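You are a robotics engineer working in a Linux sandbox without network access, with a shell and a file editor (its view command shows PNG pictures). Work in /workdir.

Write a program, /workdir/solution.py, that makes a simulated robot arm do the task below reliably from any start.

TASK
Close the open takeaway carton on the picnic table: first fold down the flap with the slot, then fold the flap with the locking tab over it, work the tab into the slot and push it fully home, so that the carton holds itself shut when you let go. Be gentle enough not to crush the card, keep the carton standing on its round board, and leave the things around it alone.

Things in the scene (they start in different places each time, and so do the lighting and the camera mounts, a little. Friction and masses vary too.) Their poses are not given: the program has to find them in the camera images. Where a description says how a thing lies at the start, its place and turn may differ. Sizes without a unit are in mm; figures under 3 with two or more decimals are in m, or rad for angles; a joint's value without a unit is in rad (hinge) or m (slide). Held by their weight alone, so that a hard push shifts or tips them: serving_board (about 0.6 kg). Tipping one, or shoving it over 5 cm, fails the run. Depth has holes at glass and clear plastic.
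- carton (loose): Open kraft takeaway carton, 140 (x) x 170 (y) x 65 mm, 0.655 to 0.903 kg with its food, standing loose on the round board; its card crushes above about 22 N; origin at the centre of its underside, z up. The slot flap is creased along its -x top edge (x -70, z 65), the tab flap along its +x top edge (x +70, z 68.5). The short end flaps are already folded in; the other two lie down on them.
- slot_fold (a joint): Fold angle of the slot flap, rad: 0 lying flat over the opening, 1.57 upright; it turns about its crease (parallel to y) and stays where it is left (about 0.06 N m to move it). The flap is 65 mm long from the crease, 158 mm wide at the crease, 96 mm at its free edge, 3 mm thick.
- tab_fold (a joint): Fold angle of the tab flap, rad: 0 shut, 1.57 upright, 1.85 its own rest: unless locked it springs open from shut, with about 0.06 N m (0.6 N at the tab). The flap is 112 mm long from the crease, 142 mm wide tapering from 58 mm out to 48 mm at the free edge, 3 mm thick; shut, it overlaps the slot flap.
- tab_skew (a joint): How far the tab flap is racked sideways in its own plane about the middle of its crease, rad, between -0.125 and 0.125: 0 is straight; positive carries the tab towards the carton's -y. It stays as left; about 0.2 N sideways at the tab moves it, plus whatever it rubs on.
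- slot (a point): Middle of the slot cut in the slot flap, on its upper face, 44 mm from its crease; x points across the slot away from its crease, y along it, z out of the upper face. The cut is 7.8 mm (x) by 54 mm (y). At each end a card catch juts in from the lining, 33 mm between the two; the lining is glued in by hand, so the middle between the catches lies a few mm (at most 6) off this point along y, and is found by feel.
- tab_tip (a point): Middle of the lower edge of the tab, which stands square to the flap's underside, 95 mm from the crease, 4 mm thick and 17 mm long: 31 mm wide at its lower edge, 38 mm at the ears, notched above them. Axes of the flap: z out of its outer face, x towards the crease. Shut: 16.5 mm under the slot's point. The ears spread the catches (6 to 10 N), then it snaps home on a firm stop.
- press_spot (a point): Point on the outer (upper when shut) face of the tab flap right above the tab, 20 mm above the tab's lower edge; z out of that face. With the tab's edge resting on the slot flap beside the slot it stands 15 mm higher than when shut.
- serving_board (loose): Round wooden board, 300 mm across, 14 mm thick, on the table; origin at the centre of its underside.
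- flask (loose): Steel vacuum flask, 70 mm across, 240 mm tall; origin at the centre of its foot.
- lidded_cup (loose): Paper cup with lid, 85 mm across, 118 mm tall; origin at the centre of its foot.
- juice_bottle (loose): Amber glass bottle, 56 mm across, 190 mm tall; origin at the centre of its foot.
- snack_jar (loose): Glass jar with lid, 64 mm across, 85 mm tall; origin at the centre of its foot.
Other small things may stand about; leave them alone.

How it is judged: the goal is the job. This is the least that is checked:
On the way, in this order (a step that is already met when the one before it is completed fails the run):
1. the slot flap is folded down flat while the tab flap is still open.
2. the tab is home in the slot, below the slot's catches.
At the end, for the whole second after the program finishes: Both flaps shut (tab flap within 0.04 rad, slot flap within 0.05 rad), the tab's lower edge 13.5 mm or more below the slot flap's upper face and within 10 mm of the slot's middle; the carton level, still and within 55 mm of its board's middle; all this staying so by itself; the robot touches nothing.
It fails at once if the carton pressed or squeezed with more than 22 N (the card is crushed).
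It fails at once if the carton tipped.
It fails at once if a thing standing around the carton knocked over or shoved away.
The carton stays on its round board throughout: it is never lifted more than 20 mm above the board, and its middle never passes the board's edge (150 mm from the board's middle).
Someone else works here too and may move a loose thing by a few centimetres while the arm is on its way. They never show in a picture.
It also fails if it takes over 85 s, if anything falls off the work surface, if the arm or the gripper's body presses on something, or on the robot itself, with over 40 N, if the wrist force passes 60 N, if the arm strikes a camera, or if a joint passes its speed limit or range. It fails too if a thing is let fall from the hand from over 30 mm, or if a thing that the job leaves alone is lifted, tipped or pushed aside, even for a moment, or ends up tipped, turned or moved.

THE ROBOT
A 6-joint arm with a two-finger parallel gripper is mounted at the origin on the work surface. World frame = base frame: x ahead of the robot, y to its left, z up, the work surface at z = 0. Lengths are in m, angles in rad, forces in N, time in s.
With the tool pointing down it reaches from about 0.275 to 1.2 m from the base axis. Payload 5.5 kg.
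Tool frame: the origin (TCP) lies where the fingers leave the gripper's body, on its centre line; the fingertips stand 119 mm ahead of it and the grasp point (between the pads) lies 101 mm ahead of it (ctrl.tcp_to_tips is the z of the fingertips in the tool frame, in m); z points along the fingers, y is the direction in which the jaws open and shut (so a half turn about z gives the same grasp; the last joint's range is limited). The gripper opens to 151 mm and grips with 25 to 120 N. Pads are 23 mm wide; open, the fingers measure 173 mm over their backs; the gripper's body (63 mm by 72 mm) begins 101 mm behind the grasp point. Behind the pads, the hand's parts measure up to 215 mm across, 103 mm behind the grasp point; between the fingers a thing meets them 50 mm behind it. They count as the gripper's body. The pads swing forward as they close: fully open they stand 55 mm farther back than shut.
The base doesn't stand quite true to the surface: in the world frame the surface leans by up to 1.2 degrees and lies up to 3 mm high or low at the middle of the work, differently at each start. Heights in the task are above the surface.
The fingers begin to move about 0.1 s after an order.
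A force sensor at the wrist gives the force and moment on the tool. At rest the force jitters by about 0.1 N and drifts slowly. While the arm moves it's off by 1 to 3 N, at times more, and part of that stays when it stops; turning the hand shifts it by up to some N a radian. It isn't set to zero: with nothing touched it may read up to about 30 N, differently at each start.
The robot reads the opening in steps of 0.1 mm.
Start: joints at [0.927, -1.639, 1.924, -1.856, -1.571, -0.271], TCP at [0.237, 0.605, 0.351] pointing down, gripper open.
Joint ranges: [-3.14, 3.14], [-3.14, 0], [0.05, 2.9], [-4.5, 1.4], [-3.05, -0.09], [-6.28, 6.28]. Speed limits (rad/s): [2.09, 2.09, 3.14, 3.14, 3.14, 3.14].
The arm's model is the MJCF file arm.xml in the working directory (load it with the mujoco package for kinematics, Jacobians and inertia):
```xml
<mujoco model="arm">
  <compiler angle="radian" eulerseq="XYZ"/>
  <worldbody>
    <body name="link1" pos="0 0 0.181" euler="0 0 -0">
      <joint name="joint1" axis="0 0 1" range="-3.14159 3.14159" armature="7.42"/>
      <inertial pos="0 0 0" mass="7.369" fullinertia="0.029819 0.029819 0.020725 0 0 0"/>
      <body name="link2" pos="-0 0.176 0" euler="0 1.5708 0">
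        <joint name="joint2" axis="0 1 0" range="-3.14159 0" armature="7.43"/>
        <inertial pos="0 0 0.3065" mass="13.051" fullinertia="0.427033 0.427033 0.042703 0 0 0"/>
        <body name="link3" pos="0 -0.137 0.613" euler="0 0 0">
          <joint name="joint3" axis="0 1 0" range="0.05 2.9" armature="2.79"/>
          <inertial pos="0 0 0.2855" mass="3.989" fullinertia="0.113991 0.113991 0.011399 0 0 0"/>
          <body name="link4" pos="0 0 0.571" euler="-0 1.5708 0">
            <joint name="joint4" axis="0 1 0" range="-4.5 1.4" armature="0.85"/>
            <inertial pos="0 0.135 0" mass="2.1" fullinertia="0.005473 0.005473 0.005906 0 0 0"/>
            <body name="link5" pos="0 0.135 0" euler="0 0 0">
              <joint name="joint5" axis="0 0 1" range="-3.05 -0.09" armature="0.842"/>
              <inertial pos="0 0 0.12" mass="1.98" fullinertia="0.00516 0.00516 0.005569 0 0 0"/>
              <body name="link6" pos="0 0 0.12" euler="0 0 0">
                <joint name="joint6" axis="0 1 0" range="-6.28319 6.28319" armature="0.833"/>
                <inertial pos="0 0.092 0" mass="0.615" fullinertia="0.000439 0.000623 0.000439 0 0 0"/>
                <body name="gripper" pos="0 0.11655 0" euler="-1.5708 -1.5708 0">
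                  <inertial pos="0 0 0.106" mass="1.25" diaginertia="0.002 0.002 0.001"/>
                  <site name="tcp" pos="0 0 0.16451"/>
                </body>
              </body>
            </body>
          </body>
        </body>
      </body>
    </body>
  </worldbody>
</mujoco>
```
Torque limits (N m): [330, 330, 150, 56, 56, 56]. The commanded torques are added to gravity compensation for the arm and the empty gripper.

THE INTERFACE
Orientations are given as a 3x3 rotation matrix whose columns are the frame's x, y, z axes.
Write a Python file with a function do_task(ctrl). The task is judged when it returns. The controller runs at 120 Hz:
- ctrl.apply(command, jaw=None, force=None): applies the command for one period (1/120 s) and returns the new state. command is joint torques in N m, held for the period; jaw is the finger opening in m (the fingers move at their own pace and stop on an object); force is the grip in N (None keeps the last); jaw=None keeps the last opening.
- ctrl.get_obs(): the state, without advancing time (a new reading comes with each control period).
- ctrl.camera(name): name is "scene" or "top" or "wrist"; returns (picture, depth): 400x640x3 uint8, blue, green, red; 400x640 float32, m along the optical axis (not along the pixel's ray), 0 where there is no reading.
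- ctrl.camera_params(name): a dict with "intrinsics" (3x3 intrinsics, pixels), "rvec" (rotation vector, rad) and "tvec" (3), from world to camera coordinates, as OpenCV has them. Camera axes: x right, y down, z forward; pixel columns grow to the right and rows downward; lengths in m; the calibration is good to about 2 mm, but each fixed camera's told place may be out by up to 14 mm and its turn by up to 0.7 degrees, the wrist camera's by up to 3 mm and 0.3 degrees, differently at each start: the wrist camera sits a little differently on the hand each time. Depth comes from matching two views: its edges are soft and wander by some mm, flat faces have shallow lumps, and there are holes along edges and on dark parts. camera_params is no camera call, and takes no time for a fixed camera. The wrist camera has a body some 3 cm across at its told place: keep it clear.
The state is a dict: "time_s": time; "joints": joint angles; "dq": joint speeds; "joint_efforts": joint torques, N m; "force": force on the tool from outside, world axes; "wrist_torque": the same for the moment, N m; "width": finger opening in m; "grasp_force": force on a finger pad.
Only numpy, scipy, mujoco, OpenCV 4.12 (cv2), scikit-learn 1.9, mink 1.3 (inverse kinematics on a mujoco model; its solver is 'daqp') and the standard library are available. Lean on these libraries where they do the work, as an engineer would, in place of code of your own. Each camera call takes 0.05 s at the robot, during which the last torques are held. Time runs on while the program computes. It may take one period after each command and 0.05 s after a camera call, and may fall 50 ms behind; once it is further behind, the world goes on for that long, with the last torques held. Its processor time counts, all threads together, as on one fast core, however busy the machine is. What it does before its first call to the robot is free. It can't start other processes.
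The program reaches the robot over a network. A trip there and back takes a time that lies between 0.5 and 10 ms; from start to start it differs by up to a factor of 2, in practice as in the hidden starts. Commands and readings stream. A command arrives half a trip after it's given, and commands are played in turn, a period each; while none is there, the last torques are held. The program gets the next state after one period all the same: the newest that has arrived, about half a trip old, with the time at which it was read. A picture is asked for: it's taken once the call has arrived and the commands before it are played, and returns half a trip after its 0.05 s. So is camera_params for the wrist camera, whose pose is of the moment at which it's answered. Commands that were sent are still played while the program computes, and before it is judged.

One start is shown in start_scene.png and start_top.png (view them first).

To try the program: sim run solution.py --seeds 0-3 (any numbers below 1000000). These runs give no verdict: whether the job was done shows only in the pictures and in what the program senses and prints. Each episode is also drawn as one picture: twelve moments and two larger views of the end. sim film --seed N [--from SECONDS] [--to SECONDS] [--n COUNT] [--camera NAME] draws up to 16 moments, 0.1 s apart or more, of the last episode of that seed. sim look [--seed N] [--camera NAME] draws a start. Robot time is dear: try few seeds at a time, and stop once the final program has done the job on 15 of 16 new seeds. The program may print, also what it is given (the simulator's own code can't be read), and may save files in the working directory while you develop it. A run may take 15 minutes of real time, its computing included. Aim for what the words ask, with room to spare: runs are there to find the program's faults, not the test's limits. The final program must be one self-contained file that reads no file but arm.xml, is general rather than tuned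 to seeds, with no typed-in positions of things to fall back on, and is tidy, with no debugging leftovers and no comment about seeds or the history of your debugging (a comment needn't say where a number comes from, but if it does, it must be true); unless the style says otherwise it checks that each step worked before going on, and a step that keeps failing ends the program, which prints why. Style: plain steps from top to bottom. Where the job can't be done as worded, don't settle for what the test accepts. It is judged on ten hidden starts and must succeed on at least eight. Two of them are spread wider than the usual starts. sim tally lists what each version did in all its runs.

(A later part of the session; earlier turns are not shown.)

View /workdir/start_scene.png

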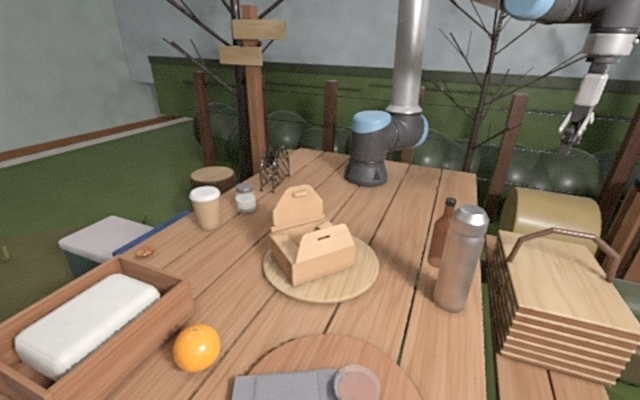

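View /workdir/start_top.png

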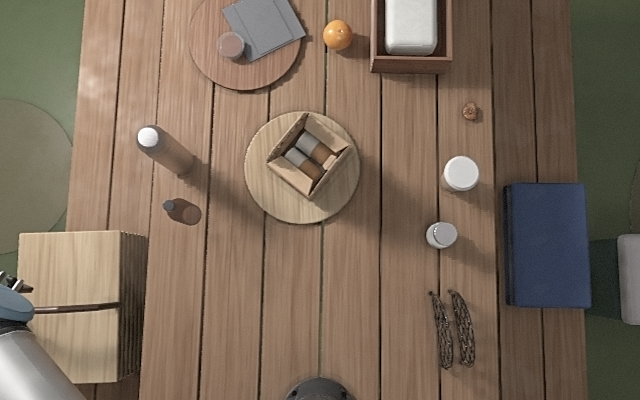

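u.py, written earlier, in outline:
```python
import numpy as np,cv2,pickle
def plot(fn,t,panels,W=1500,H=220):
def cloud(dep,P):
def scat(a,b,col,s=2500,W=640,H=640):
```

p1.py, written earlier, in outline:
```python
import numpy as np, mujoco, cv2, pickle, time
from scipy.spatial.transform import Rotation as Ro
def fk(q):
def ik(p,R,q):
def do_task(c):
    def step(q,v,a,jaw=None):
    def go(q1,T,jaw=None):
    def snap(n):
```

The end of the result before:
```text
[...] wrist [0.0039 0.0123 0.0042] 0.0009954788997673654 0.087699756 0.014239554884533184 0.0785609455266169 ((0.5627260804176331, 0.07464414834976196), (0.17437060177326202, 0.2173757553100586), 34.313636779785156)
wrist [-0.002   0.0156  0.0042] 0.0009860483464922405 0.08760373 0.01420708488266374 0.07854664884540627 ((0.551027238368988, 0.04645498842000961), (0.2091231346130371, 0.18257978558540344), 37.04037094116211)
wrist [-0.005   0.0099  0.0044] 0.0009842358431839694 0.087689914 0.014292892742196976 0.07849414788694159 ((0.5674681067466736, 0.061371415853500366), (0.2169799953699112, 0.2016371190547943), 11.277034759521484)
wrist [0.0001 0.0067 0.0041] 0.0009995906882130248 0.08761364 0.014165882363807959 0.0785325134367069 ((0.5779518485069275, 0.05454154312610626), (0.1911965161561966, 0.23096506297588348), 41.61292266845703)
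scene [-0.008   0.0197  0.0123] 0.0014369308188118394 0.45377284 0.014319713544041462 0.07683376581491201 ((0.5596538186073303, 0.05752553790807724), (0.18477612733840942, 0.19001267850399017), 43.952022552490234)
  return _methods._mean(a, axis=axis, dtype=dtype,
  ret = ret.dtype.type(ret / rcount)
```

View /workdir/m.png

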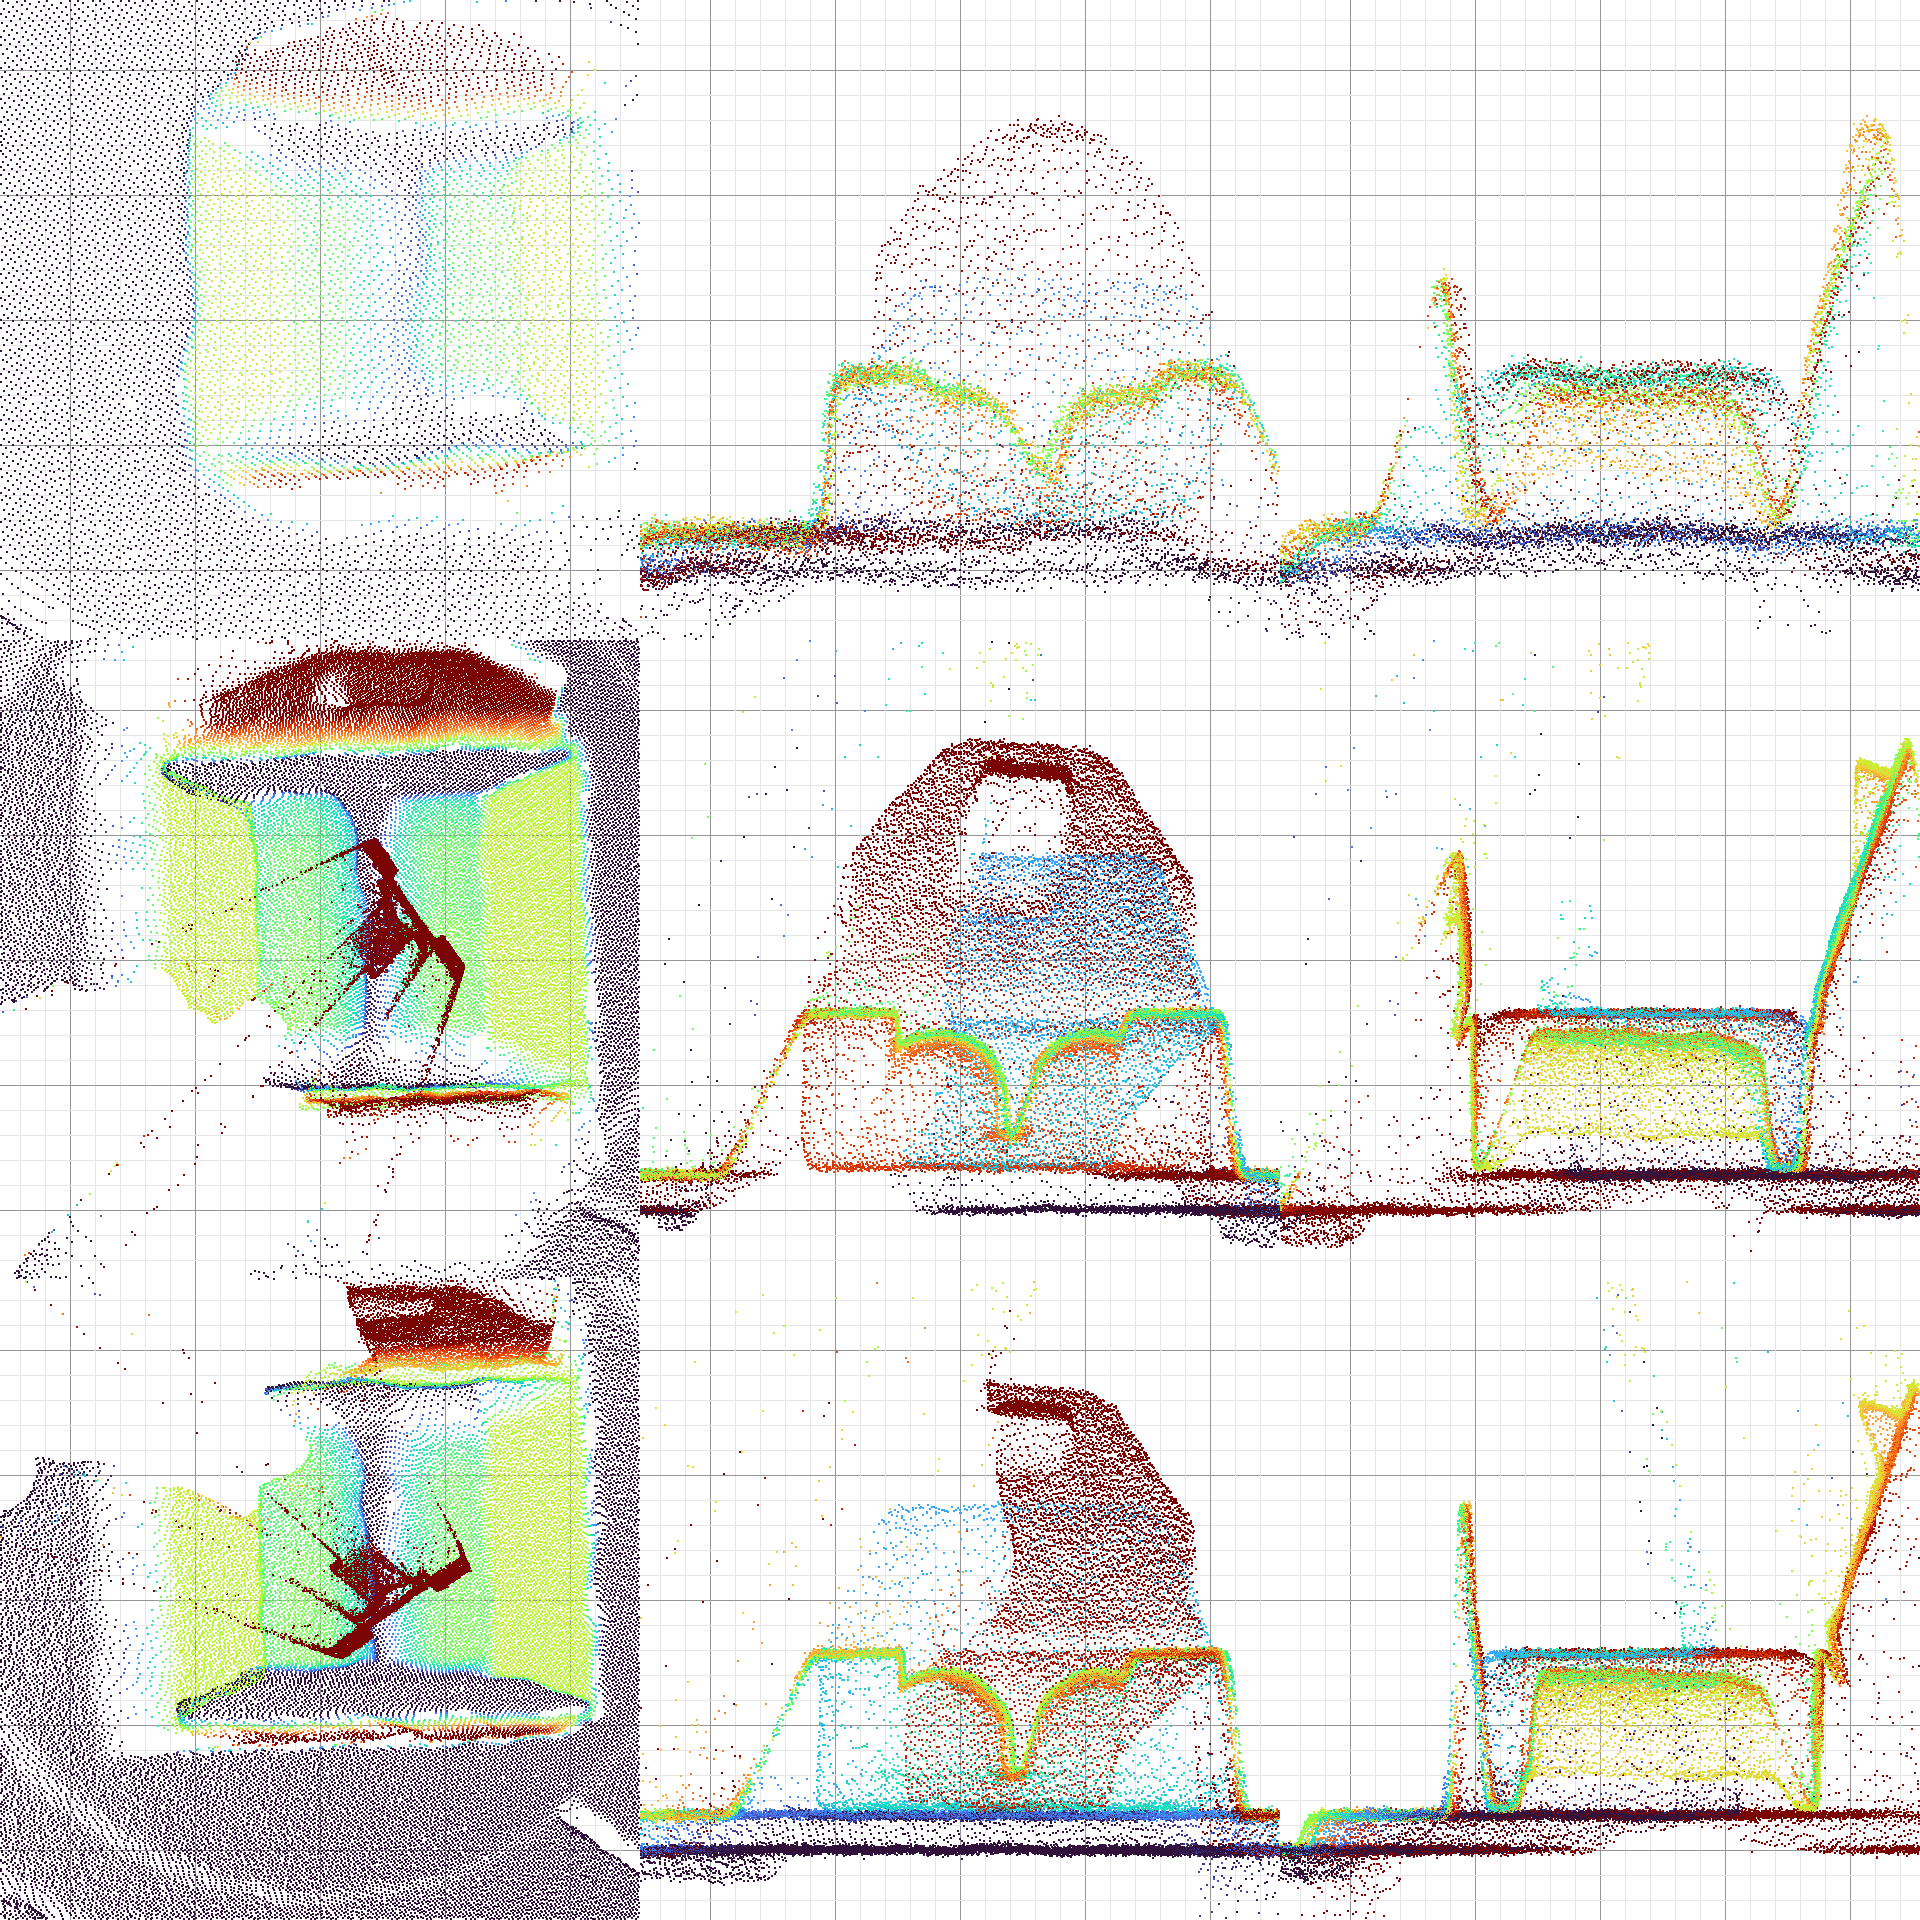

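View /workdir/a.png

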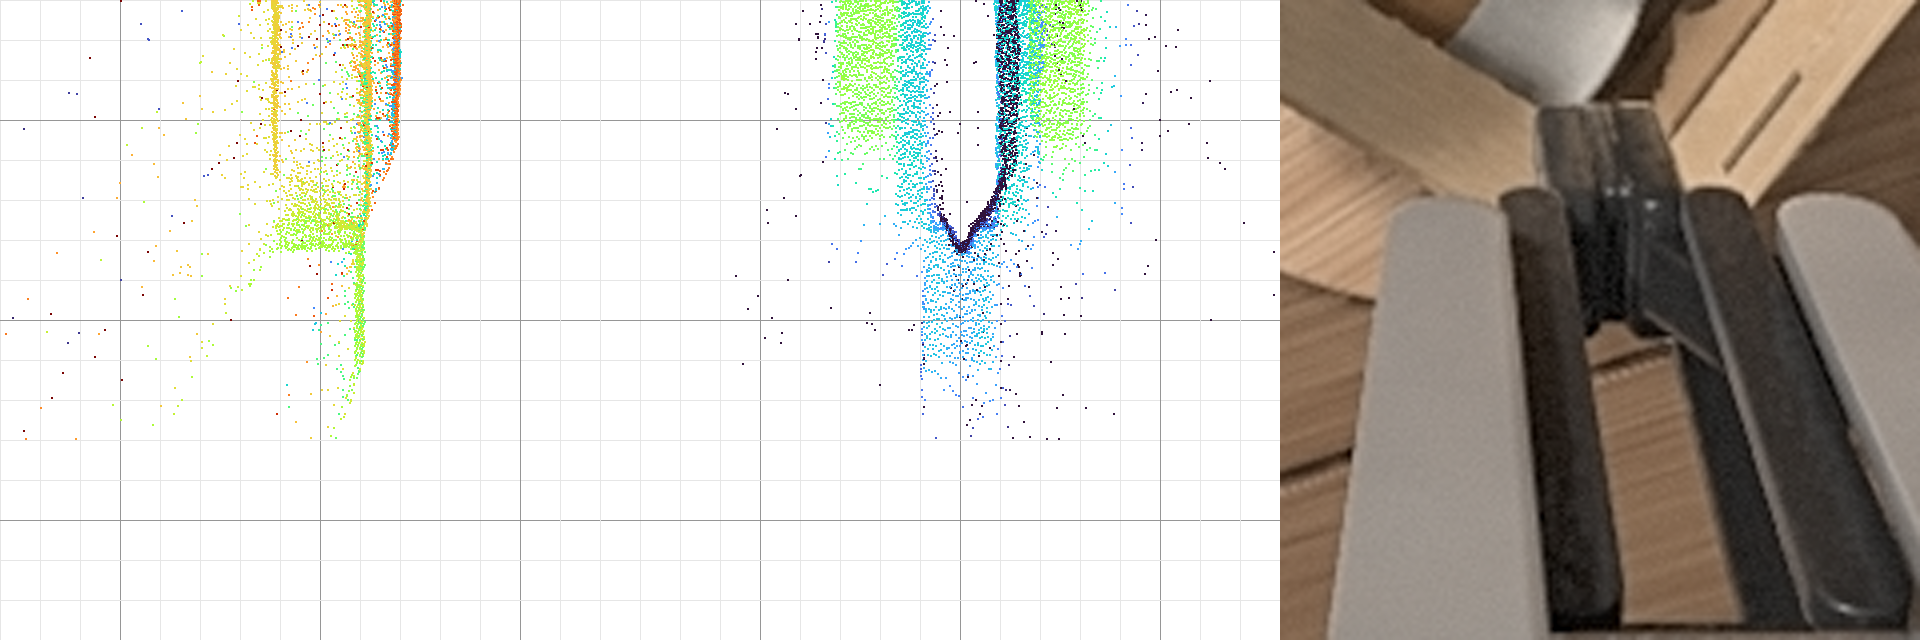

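```bash
cd /workdir; cat > head.py <<'E'
"""Close a takeaway carton with the tips of the shut fingers.

The carton is found by fitting its known shape to depth pictures. The hand points
down throughout, with its camera on the side of the tab flap's crease. It folds
each flap along the flap's own arc, slides the tab along the slot under a light
load until it drops between the catches, and presses it home with a capped force.
"""
import time
from dataclasses import dataclass, replace

import cv2
import mujoco
import numpy as np
from scipy.ndimage import map_coordinates
from scipy.optimize import least_squares
from scipy.spatial.transform import Rotation

DT = 1 / 120
X, Y, Z = np.eye(3)

# The carton, in its own frame (m). An outline is (distances from crease, half widths).
BOARD = 0.014
HALF_X, HALF_Y, RIM = 0.070, 0.085, 0.065
HALF_CARD = 0.0015
TAB_REST = 1.85
TAB_RADIUS = 0.095
MAX_SKEW = 0.125
HALF_PAD = 0.0115


@dataclass(frozen=True)
class Flap:
    crease: np.ndarray
    inward: float           # sign of x in which the shut flap points
    outline: tuple
    push_radius: float      # where the fingertips push, from the crease

    @property
    def length(self):
        return self.outline[0][-1]

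    def axes(self, fold, skew=0.0):
        """Rows: away from the crease, sideways, out of the outer face."""
        along = self.inward * np.cos(fold) * X + np.sin(fold) * Z
        out = -self.inward * np.sin(fold) * X + np.cos(fold) * Z
        c, s = np.cos(skew), np.sin(skew)
        return np.array([c * along - s * Y, s * along + c * Y, out])

    def distance(self, points, eye, fold, skew=0.0):
        """Distance of points from the face of the flap that is seen from eye."""
        axes = self.axes(fold, skew)
        r, side, out = axes @ (points - self.crease).T
        face = HALF_CARD * np.clip(axes[2] @ (eye - self.crease) / 0.02, -1, 1)
        beyond = np.maximum(np.abs(side) - np.interp(r, *self.outline),
                            np.maximum(-r, r - self.length))
        return np.hypot(out - face, np.maximum(beyond, 0))

    def tips_at(self, fold, y=0.0):
        """Where the fingertips stand when they hold the flap at this fold angle."""
        along, _, out = self.axes(fold)
        corner = self.crease + self.push_radius * along + HALF_CARD * out
        if fold > np.pi / 2:    # leaning outward, the free edge meets the pads' side
            corner[0] += (self.length - self.push_radius) * along[0]
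        return corner - self.inward * HALF_PAD * X + y * Y


SLOT_FLAP = Flap(np.array([-HALF_X, 0, RIM]), 1, ((0, 0.065), (0.079, 0.048)), 0.054)
TAB_FLAP = Flap(np.array([HALF_X, 0, 0.0685]), -1,
                ((0, 0.058, 0.112), (0.071, 0.071, 0.024)), 0.097)


class StepFailed(Exception):
    """A step did not have the effect it should."""


@dataclass(frozen=True)
class Carton:
    origin: np.ndarray
    up: np.ndarray
    yaw: float
    slot_fold: float = 1.7
    tab_fold: float = TAB_REST
    tab_skew: float = 0.0
    match: float = 0.0      # share of the depth points that the fit explains

    @property
    def axes(self):
        return frame(self.up, self.yaw)

    def to_world(self, points):
        return self.origin + points @ self.axes.T

    def to_local(self, points):
        return (points - self.origin) @ self.axes


def frame(up, yaw):
    """Rotation matrix with z along up and x heading towards yaw."""
    z = up / np.linalg.norm(up)
    x = np.array([np.cos(yaw), np.sin(yaw), 0])
    x -= (x @ z) * z
    x /= np.linalg.norm(x)
    return np.column_stack([x, np.cross(z, x), z])


def smooth(s):
    """Minimum-jerk progress from 0 to 1."""
    s = min(max(s, 0.0), 1.0)
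    return s ** 3 * (10 - 15 * s + 6 * s * s)


# ---------------------------------------------------------------- the arm

class Arm:
    """Cartesian torque control of the fingertips, with the hand pointing down."""

    KP, KD = 400.0, 36.0
    FLIP = np.diag([1.0, -1.0, -1.0])

    def __init__(self, ctrl):
        self.model = mujoco.MjModel.from_xml_path("arm.xml")
        self.data = mujoco.MjData(self.model)
        self.ctrl = ctrl
        self.model.site_pos[0, 2] += ctrl.tcp_to_tips
        self.jacobian = np.zeros((6, 6))
        obs = ctrl.get_obs()
        self.raw_force = np.array(obs["force"])
        self.force_zero = self.raw_force.copy()
        self.read(obs)
        self.goal = self.tips.copy()
        self.up = Z
        self.yaw = np.arctan2(self.rotation[1, 0], self.rotation[0, 0])
        self.load = None    # (downward force, damping) in place of height control

    def read(self, obs):
        self.data.qpos[:] = obs["joints"]
        self.data.qvel[:] = obs["dq"]
        mujoco.mj_forward(self.model, self.data)
        mujoco.mj_jacSite(self.model, self.data, self.jacobian[:3], self.jacobian[3:], 0)
        self.tips = self.data.site_xpos[0].copy()
        self.rotation = self.data.site_xmat[0].reshape(3, 3).copy()
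        self.twist = self.jacobian @ self.data.qvel
        self.raw_force += 0.25 * (obs["force"] - self.raw_force)
        self.time = obs["time_s"]
        self.last_read = time.process_time()

    @property
    def force(self):
        return self.raw_force - self.force_zero

    def tick(self, twist=np.zeros(6), accel=np.zeros(6)):
        """One control period towards the goal pose."""
        turn = frame(self.up, self.yaw) @ self.FLIP @ self.rotation.T
        error = np.r_[self.goal - self.tips, Rotation.from_matrix(turn).as_rotvec()]
        accel = accel + self.KP * error + self.KD * (twist - self.twist)
        up = np.r_[self.up, 0, 0, 0]
        if self.load:
            accel -= (accel @ up) * up
        torque = np.zeros(6)
        mujoco.mj_mulM(self.model, self.data, torque, np.linalg.solve(self.jacobian, accel))
        if self.load:
            force, damping = self.load
            wrench = np.linalg.solve(self.jacobian.T, torque)
            wrench -= (wrench @ up + force + damping * (self.twist @ up)) * up
            torque = self.jacobian.T @ wrench
        self.read(self.ctrl.apply(torque, jaw=0.0))

    def wait(self, seconds):
        for _ in range(round(seconds / DT)):
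            self.tick()

    def keep_up(self):
        """Called during long computations, so that the arm stays under control."""
        if time.process_time() - self.last_read > 0.5 * DT:
            self.tick()

    def coast(self):
        """Leave a torque that is safe to hold while a picture is taken."""
        force = self.load[0] if self.load else 0.0
        self.read(self.ctrl.apply(-force * self.up @ self.jacobian[:3]))

    def zero_force(self):
        self.wait(0.1)
        readings = []
        for _ in range(15):
            self.tick()
            readings.append(self.raw_force.copy())
        self.force_zero = np.mean(readings, axis=0)

    def stay(self):
        """Hold the present position, without pressing."""
        self.goal, self.load = self.tips.copy(), None

    def follow(self, path, seconds, force_limit=np.inf):
        """Follow path(s) -> (x, y, z, yaw) for s from 0 to 1; stop on meeting a force."""
        steps = max(round(seconds / DT), 1)
        before = now = path(0.0)
        for i in range(steps + 1):
            after = path(smooth((i + 1) / steps))
            self.goal, self.yaw = now[:3], now[3]
            speed, accel = (after - before) / (2 * DT), (after - 2 * now + before) / DT ** 2
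            self.tick(np.r_[speed[:3], speed[3] * Z], np.r_[accel[:3], accel[3] * Z])
            before, now = now, after
            force = np.linalg.norm(self.force)
            if force > force_limit:
                self.stay()
                raise StepFailed(f"the fingers met an unexpected force of {force:.1f} N")

    def move(self, goal, yaw=None, speed=0.2, force_limit=np.inf):
        """Straight move at this mean speed, turning the short way round."""
        turn = 0.0 if yaw is None else (yaw - self.yaw + np.pi) % (2 * np.pi) - np.pi
        start, change = np.r_[self.goal, self.yaw], np.r_[goal - self.goal, turn]
        seconds = 0.3 + max(np.linalg.norm(change[:3]) / speed, abs(turn) / 0.9)
        self.follow(lambda s: start + s * change, seconds, force_limit)


# ---------------------------------------------------------------- seeing

class View:
    """One depth picture as world points; NaN where there is no reading or the hand is."""

    def __init__(self, arm, name):
        arm.wait(0.15)
        arm.coast()
        depth = arm.ctrl.camera(name)[1]
        params = arm.ctrl.camera_params(name)
        self.intrinsics = np.array(params["intrinsics"])
        self.rotation = cv2.Rodrigues(np.array(params["rvec"], float))[0]
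        self.eye = -np.ravel(params["tvec"]) @ self.rotation
        v, u = np.indices(depth.shape, np.float32)
        to_world = np.c_[self.rotation.T @ np.linalg.inv(self.intrinsics), self.eye]
        self.points = cv2.transform(cv2.merge([u * depth, v * depth, depth]), to_world)
        to_hand = np.c_[arm.rotation.T, -arm.tips @ arm.rotation]
        hand = cv2.inRange(cv2.transform(self.points, to_hand),
                           (-0.04, -0.06, -0.25), (0.04, 0.06, -0.004))
        self.points[(depth <= 0) | (cv2.dilate(hand, np.ones((15, 15), np.uint8)) > 0)] = np.nan
        arm.keep_up()

    def cloud(self, stride):
        points = self.points[::stride, ::stride].reshape(-1, 3)
        return points[np.isfinite(points[:, 0])].astype(float)

    def seen_through(self, points):
        """What the camera saw along its rays through these world points."""
        pixels = (points - self.eye) @ self.rotation.T @ self.intrinsics.T
        where = [pixels[..., 1] / pixels[..., 2], pixels[..., 0] / pixels[..., 2]]
        return np.stack([map_coordinates(self.points[..., k], where, order=1, cval=np.nan)
                         for k in range(3)], axis=-1)


def fit_plane(points, origin, up, bands):
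    """Refine a plane through the points that lie within ever narrower bands of it."""
    for band in bands:
        near = points[np.abs((points - origin) @ up) < band]
        if len(near) < 100:
            raise StepFailed("the table is not in view")
        origin = near.mean(axis=0)
        up = np.linalg.eigh(np.cov(near.T))[1][:, 0]
        up = up * np.sign(up[2])
    return origin, up


def level_on_table(points, centre):
    """The table's normal, and the point of the board's top that lies under centre."""
    low = points[(np.abs(points[:, 2]) < 0.04)
                 & (np.linalg.norm((points - centre)[:, :2], axis=1) > 0.19)
                 & (np.linalg.norm((points - centre)[:, :2], axis=1) < 0.45)]
    origin, up = fit_plane(low, np.median(low, axis=0), Z, (0.015, 0.007, 0.004, 0.003))
    return centre + ((origin - centre) @ up + BOARD) * up, up


def carton_distance(carton, points, eye):
    """Distance of world points from the carton, whose body with its food counts as solid."""
    local, eye = carton.to_local(points), carton.to_local(eye)
    body = np.linalg.norm(np.maximum(np.abs(local) - (HALF_X, HALF_Y, RIM), 0), axis=1)
    slot = SLOT_FLAP.distance(local, eye, carton.slot_fold)
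    tab = TAB_FLAP.distance(local, eye, carton.tab_fold, carton.tab_skew)
    return np.minimum(body, np.minimum(slot, tab))


def fit_carton(arm, view, guess):
    """Fit the carton's place, turn and flap angles to the points above the board."""
    points = view.cloud(2)
    local = guess.to_local(points)
    points = points[(np.hypot(local[:, 0], local[:, 1]) < 0.17)
                    & (local[:, 2] > 0.03) & (local[:, 2] < 0.19)]
    if len(points) < 200:
        raise StepFailed("the carton is not in view")
    points = np.random.default_rng(0).permutation(points)[:3000]

    def changed(p):
        return replace(guess, origin=guess.to_world(np.r_[p[:2], 0]), yaw=guess.yaw + p[2],
                       slot_fold=guess.slot_fold + p[3], tab_fold=guess.tab_fold + p[4],
                       tab_skew=guess.tab_skew + p[5])

    def residuals(p, count):
        arm.keep_up()
        return np.r_[carton_distance(changed(p), points[:count], view.eye), 0.003 * p[2:]]

    def cost(p):
        return np.log1p((residuals(p, 700) / 0.004) ** 2).sum()

    def refine(p, scale, count):
        return least_squares(residuals, p, args=(count,), loss="cauchy", f_scale=scale,
                             x_scale=(0.01, 0.01, 0.1, 0.1, 0.1, 0.1), ftol=1e-3, max_nfev=20).x

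    # The carton may have been shifted, and its flaps may stand at any angle.
    p, unit = np.zeros(6), np.eye(6)
    p[:3] = least_squares(lambda q: residuals(np.r_[q, 0, 0, 0], 700), p[:3], loss="soft_l1",
                          f_scale=0.005, x_scale=(0.01, 0.01, 0.1), ftol=1e-3).x
    for k, fold in ((3, guess.slot_fold), (4, guess.tab_fold)):
        p = min([p] + [p + (a - fold) * unit[k] for a in np.arange(0, 2.7, 0.15)], key=cost)
    p = refine(refine(p, 0.005, 700), 0.0015, len(points))
    carton = changed(p)
    return replace(carton, match=np.mean(carton_distance(carton, points, view.eye) < 0.005))


def spot_carton(arm):
    """From the top camera: a block as high as the carton, with the board round it."""
    view = View(arm, "top")
    points = view.cloud(2)
    on_table = points[np.abs(points[:, 2]) < 0.04]
    origin, up = level_on_table(on_table[::4], np.median(on_table, axis=0))
    arm.keep_up()
    height = (points - origin) @ up
    cell = 0.01
    edges = [np.arange(on_table[:, k].min(), on_table[:, k].max(), cell) for k in (0, 1)]
    radius = cell * np.hypot(*np.mgrid[-14:15, -14:15])

    def coverage(chosen, kernel):
        arm.keep_up()
        filled = np.histogram2d(*points[chosen, :2].T, edges)[0] > 0
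        return cv2.filter2D(filled.astype(float), -1, kernel / kernel.sum(),
                            borderType=cv2.BORDER_CONSTANT)

    block = (height > 0.03) & (height < 0.08)
    score = (coverage(block, radius < 0.075)
             * coverage(np.abs(height) < 0.006, (radius > 0.10) & (radius < 0.135))
             * (1 - coverage(block, (radius > 0.115) & (radius < 0.145))))
    i, j = np.unravel_index(score.argmax(), score.shape)
    origin, up = level_on_table(on_table[::4], np.array([edges[0][i], edges[1][j], 0]) + cell / 2)
    near = np.linalg.norm((points - origin)[:, :2], axis=1) < 0.16
    tall = points[near & (height > 0.14) & (height < 0.19)]      # only the tab flap is so high
    if score.max() < 0.15 or len(tall) < 3:
        raise StepFailed("no open carton on a board is in view")
    towards = np.median(tall, axis=0) - origin
    return fit_carton(arm, view, Carton(origin, up, np.arctan2(towards[1], towards[0])))

E
cat > off.py <<'E'
from u import *
from p1 import fk
class FA:
    def __init__(s,p):
        s.p=p;s.ctrl=s;a,R,_=fk(p[4]['joints']);s.tips=a+R[:,2]*.1187;s.rotation=R
    def camera(s,n):return s.p[1],s.p[2]
    def camera_params(s,n):return s.p[3]
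    def wait(s,t):pass
    def coast(s):pass
    def keep_up(s):pass
def show(c): return '%s up%s yaw %.3f slot %.3f tab %.3f skew %.3f m %.2f'%(c.origin,c.up[:2],c.yaw,c.slot_fold,c.tab_fold,c.tab_skew,c.match)
def overlay(S,p,c,k=2):
    im=cv2.resize(p[1],None,fx=k,fy=k,interpolation=2);P=p[3]
    L=[np.array([(a*.07,b*.085,.065) for a,b in((1,1),(1,-1),(-1,-1),(-1,1))])]
    for f,a,s in((S.SLOT_FLAP,c.slot_fold,0),(S.TAB_FLAP,c.tab_fold,c.tab_skew)):
        o=np.array(f.outline).T;o=np.r_[o,o[::-1]*[1,-1]];L.append(f.crease+o@f.axes(a,s)[:2])
    for l,col in zip(L,((0,255,0),(255,0,0),(0,0,255))):
        uv=cv2.projectPoints(c.to_world(l),P['rvec'],P['tvec'],P['intrinsics'],None)[0]
        cv2.polylines(im,[(((uv+.5)*k-.5)*16).astype(np.int32)],True,col,1,16,4)
    return im
E
cat > a2.py <<'E'
from off import *
import head as S,time
log,pics=pickle.load(open('d/p1.pkl','rb'))
t=time.time();c0=S.spot_carton(FA(pics[0]));print(show(c0),time.time()-t)
ims=[overlay(S,pics[0],c0)]
for p in pics[3:10]:
    a=FA(p);v=S.View(a,'w');o,up=S.level_on_table(v.cloud(4),c0.origin)
    for dx in([0,0,0],[.04,0,0],[-.03,.04,0]):
        t=time.time();c=S.fit_carton(a,v,S.replace(c0,origin=o+dx,up=up));print(show(c),time.time()-t)
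    ims.append(overlay(S,p,c))
ims=[i[:600,330:950] for i in ims]
cv2.imwrite('m.png',np.vstack([np.hstack(ims[:3]),np.hstack(ims[3:6])]))
E
python a2.py
```

View /workdir/m.png

```text
[0.5869 0.0475 0.0234] up[ 0.0032 -0.0141] yaw 2.177 slot 1.774 tab 1.920 skew 0.084 m 0.92 0.07252836227416992
[0.5752 0.0436 0.0182] up[ 0.0051 -0.0095] yaw 2.192 slot 1.676 tab 1.922 skew 0.071 m 0.95 0.047689199447631836
[0.5752 0.0437 0.0184] up[ 0.0051 -0.0095] yaw 2.192 slot 1.677 tab 1.922 skew 0.066 m 0.95 0.052756309509277344
[0.5752 0.0434 0.0177] up[ 0.0051 -0.0095] yaw 2.193 slot 1.670 tab 1.922 skew 0.078 m 0.95 0.049434661865234375
[0.5762 0.0442 0.018 ] up[ 0.0053 -0.0097] yaw 2.192 slot 1.659 tab 1.924 skew 0.074 m 0.95 0.05556678771972656
[0.5763 0.0444 0.0182] up[ 0.0053 -0.0097] yaw 2.191 slot 1.658 tab 1.925 skew 0.059 m 0.95 0.06480979919433594
[0.5766 0.0442 0.0174] up[ 0.0053 -0.0097] yaw 2.193 slot 1.651 tab 1.926 skew 0.097 m 0.95 0.05493640899658203
[0.5743 0.0488 0.0182] up[ 0.0018 -0.0155] yaw 2.196 slot 1.698 tab 1.909 skew 0.256 m 0.97 0.053623199462890625
[0.5745 0.049  0.0183] up[ 0.0018 -0.0155] yaw 2.196 slot 1.699 tab 1.909 skew 0.221 m 0.96 0.04961657524108887
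[0.574  0.0484 0.0175] up[ 0.0018 -0.0155] yaw 2.196 slot 1.692 tab 1.909 skew 0.244 m 0.96 0.06176257133483887
[0.5789 0.0487 0.0182] up[-0.004  -0.0125] yaw 2.188 slot 1.685 tab 1.919 skew -0.292 m 0.98 0.056227922439575195
[0.5788 0.0487 0.018 ] up[-0.004  -0.0125] yaw 2.191 slot 1.684 tab 1.920 skew -0.365 m 0.98 0.07956242561340332
[0.5787 0.0485 0.0178] up[-0.004  -0.0125] yaw 2.190 slot 1.682 tab 1.919 skew -0.278 m 0.98 0.08234906196594238
[0.5741 0.0478 0.018 ] up[ 0.0021 -0.0157] yaw 2.207 slot 1.682 tab 1.913 skew 0.275 m 0.96 0.06538820266723633
[0.5741 0.0478 0.0181] up[ 0.0021 -0.0157] yaw 2.206 slot 1.682 tab 1.914 skew 0.270 m 0.96 0.07911920547485352
[0.5742 0.0477 0.0173] up[ 0.0021 -0.0157] yaw 2.205 slot 1.677 tab 1.912 skew 0.257 m 0.96 0.08109474182128906
[0.5764 0.0446 0.0182] up[ 0.005  -0.0097] yaw 2.195 slot 1.676 tab 1.921 skew 0.069 m 0.95 0.08506464958190918
[0.576  0.0444 0.0184] up[ 0.005  -0.0097] yaw 2.194 slot 1.675 tab 1.921 skew 0.082 m 0.94 0.07267522811889648
[0.5765 0.0446 0.0177] up[ 0.005  -0.0097] yaw 2.195 slot 1.668 tab 1.919 skew 0.071 m 0.94 0.0973811149597168
[0.5794 0.0445 0.018 ] up[-0.0004 -0.0067] yaw 2.196 slot 1.673 tab 1.921 skew 0.070 m 0.95 0.07091784477233887
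[0.5792 0.0444 0.018 ] up[-0.0004 -0.0067] yaw 2.196 slot 1.673 tab 1.921 skew 0.072 m 0.95 0.08104491233825684
[0.5796 0.0446 0.0178] up[-0.0004 -0.0067] yaw 2.196 slot 1.671 tab 1.921 skew 0.063 m 0.95 0.06950855255126953
```

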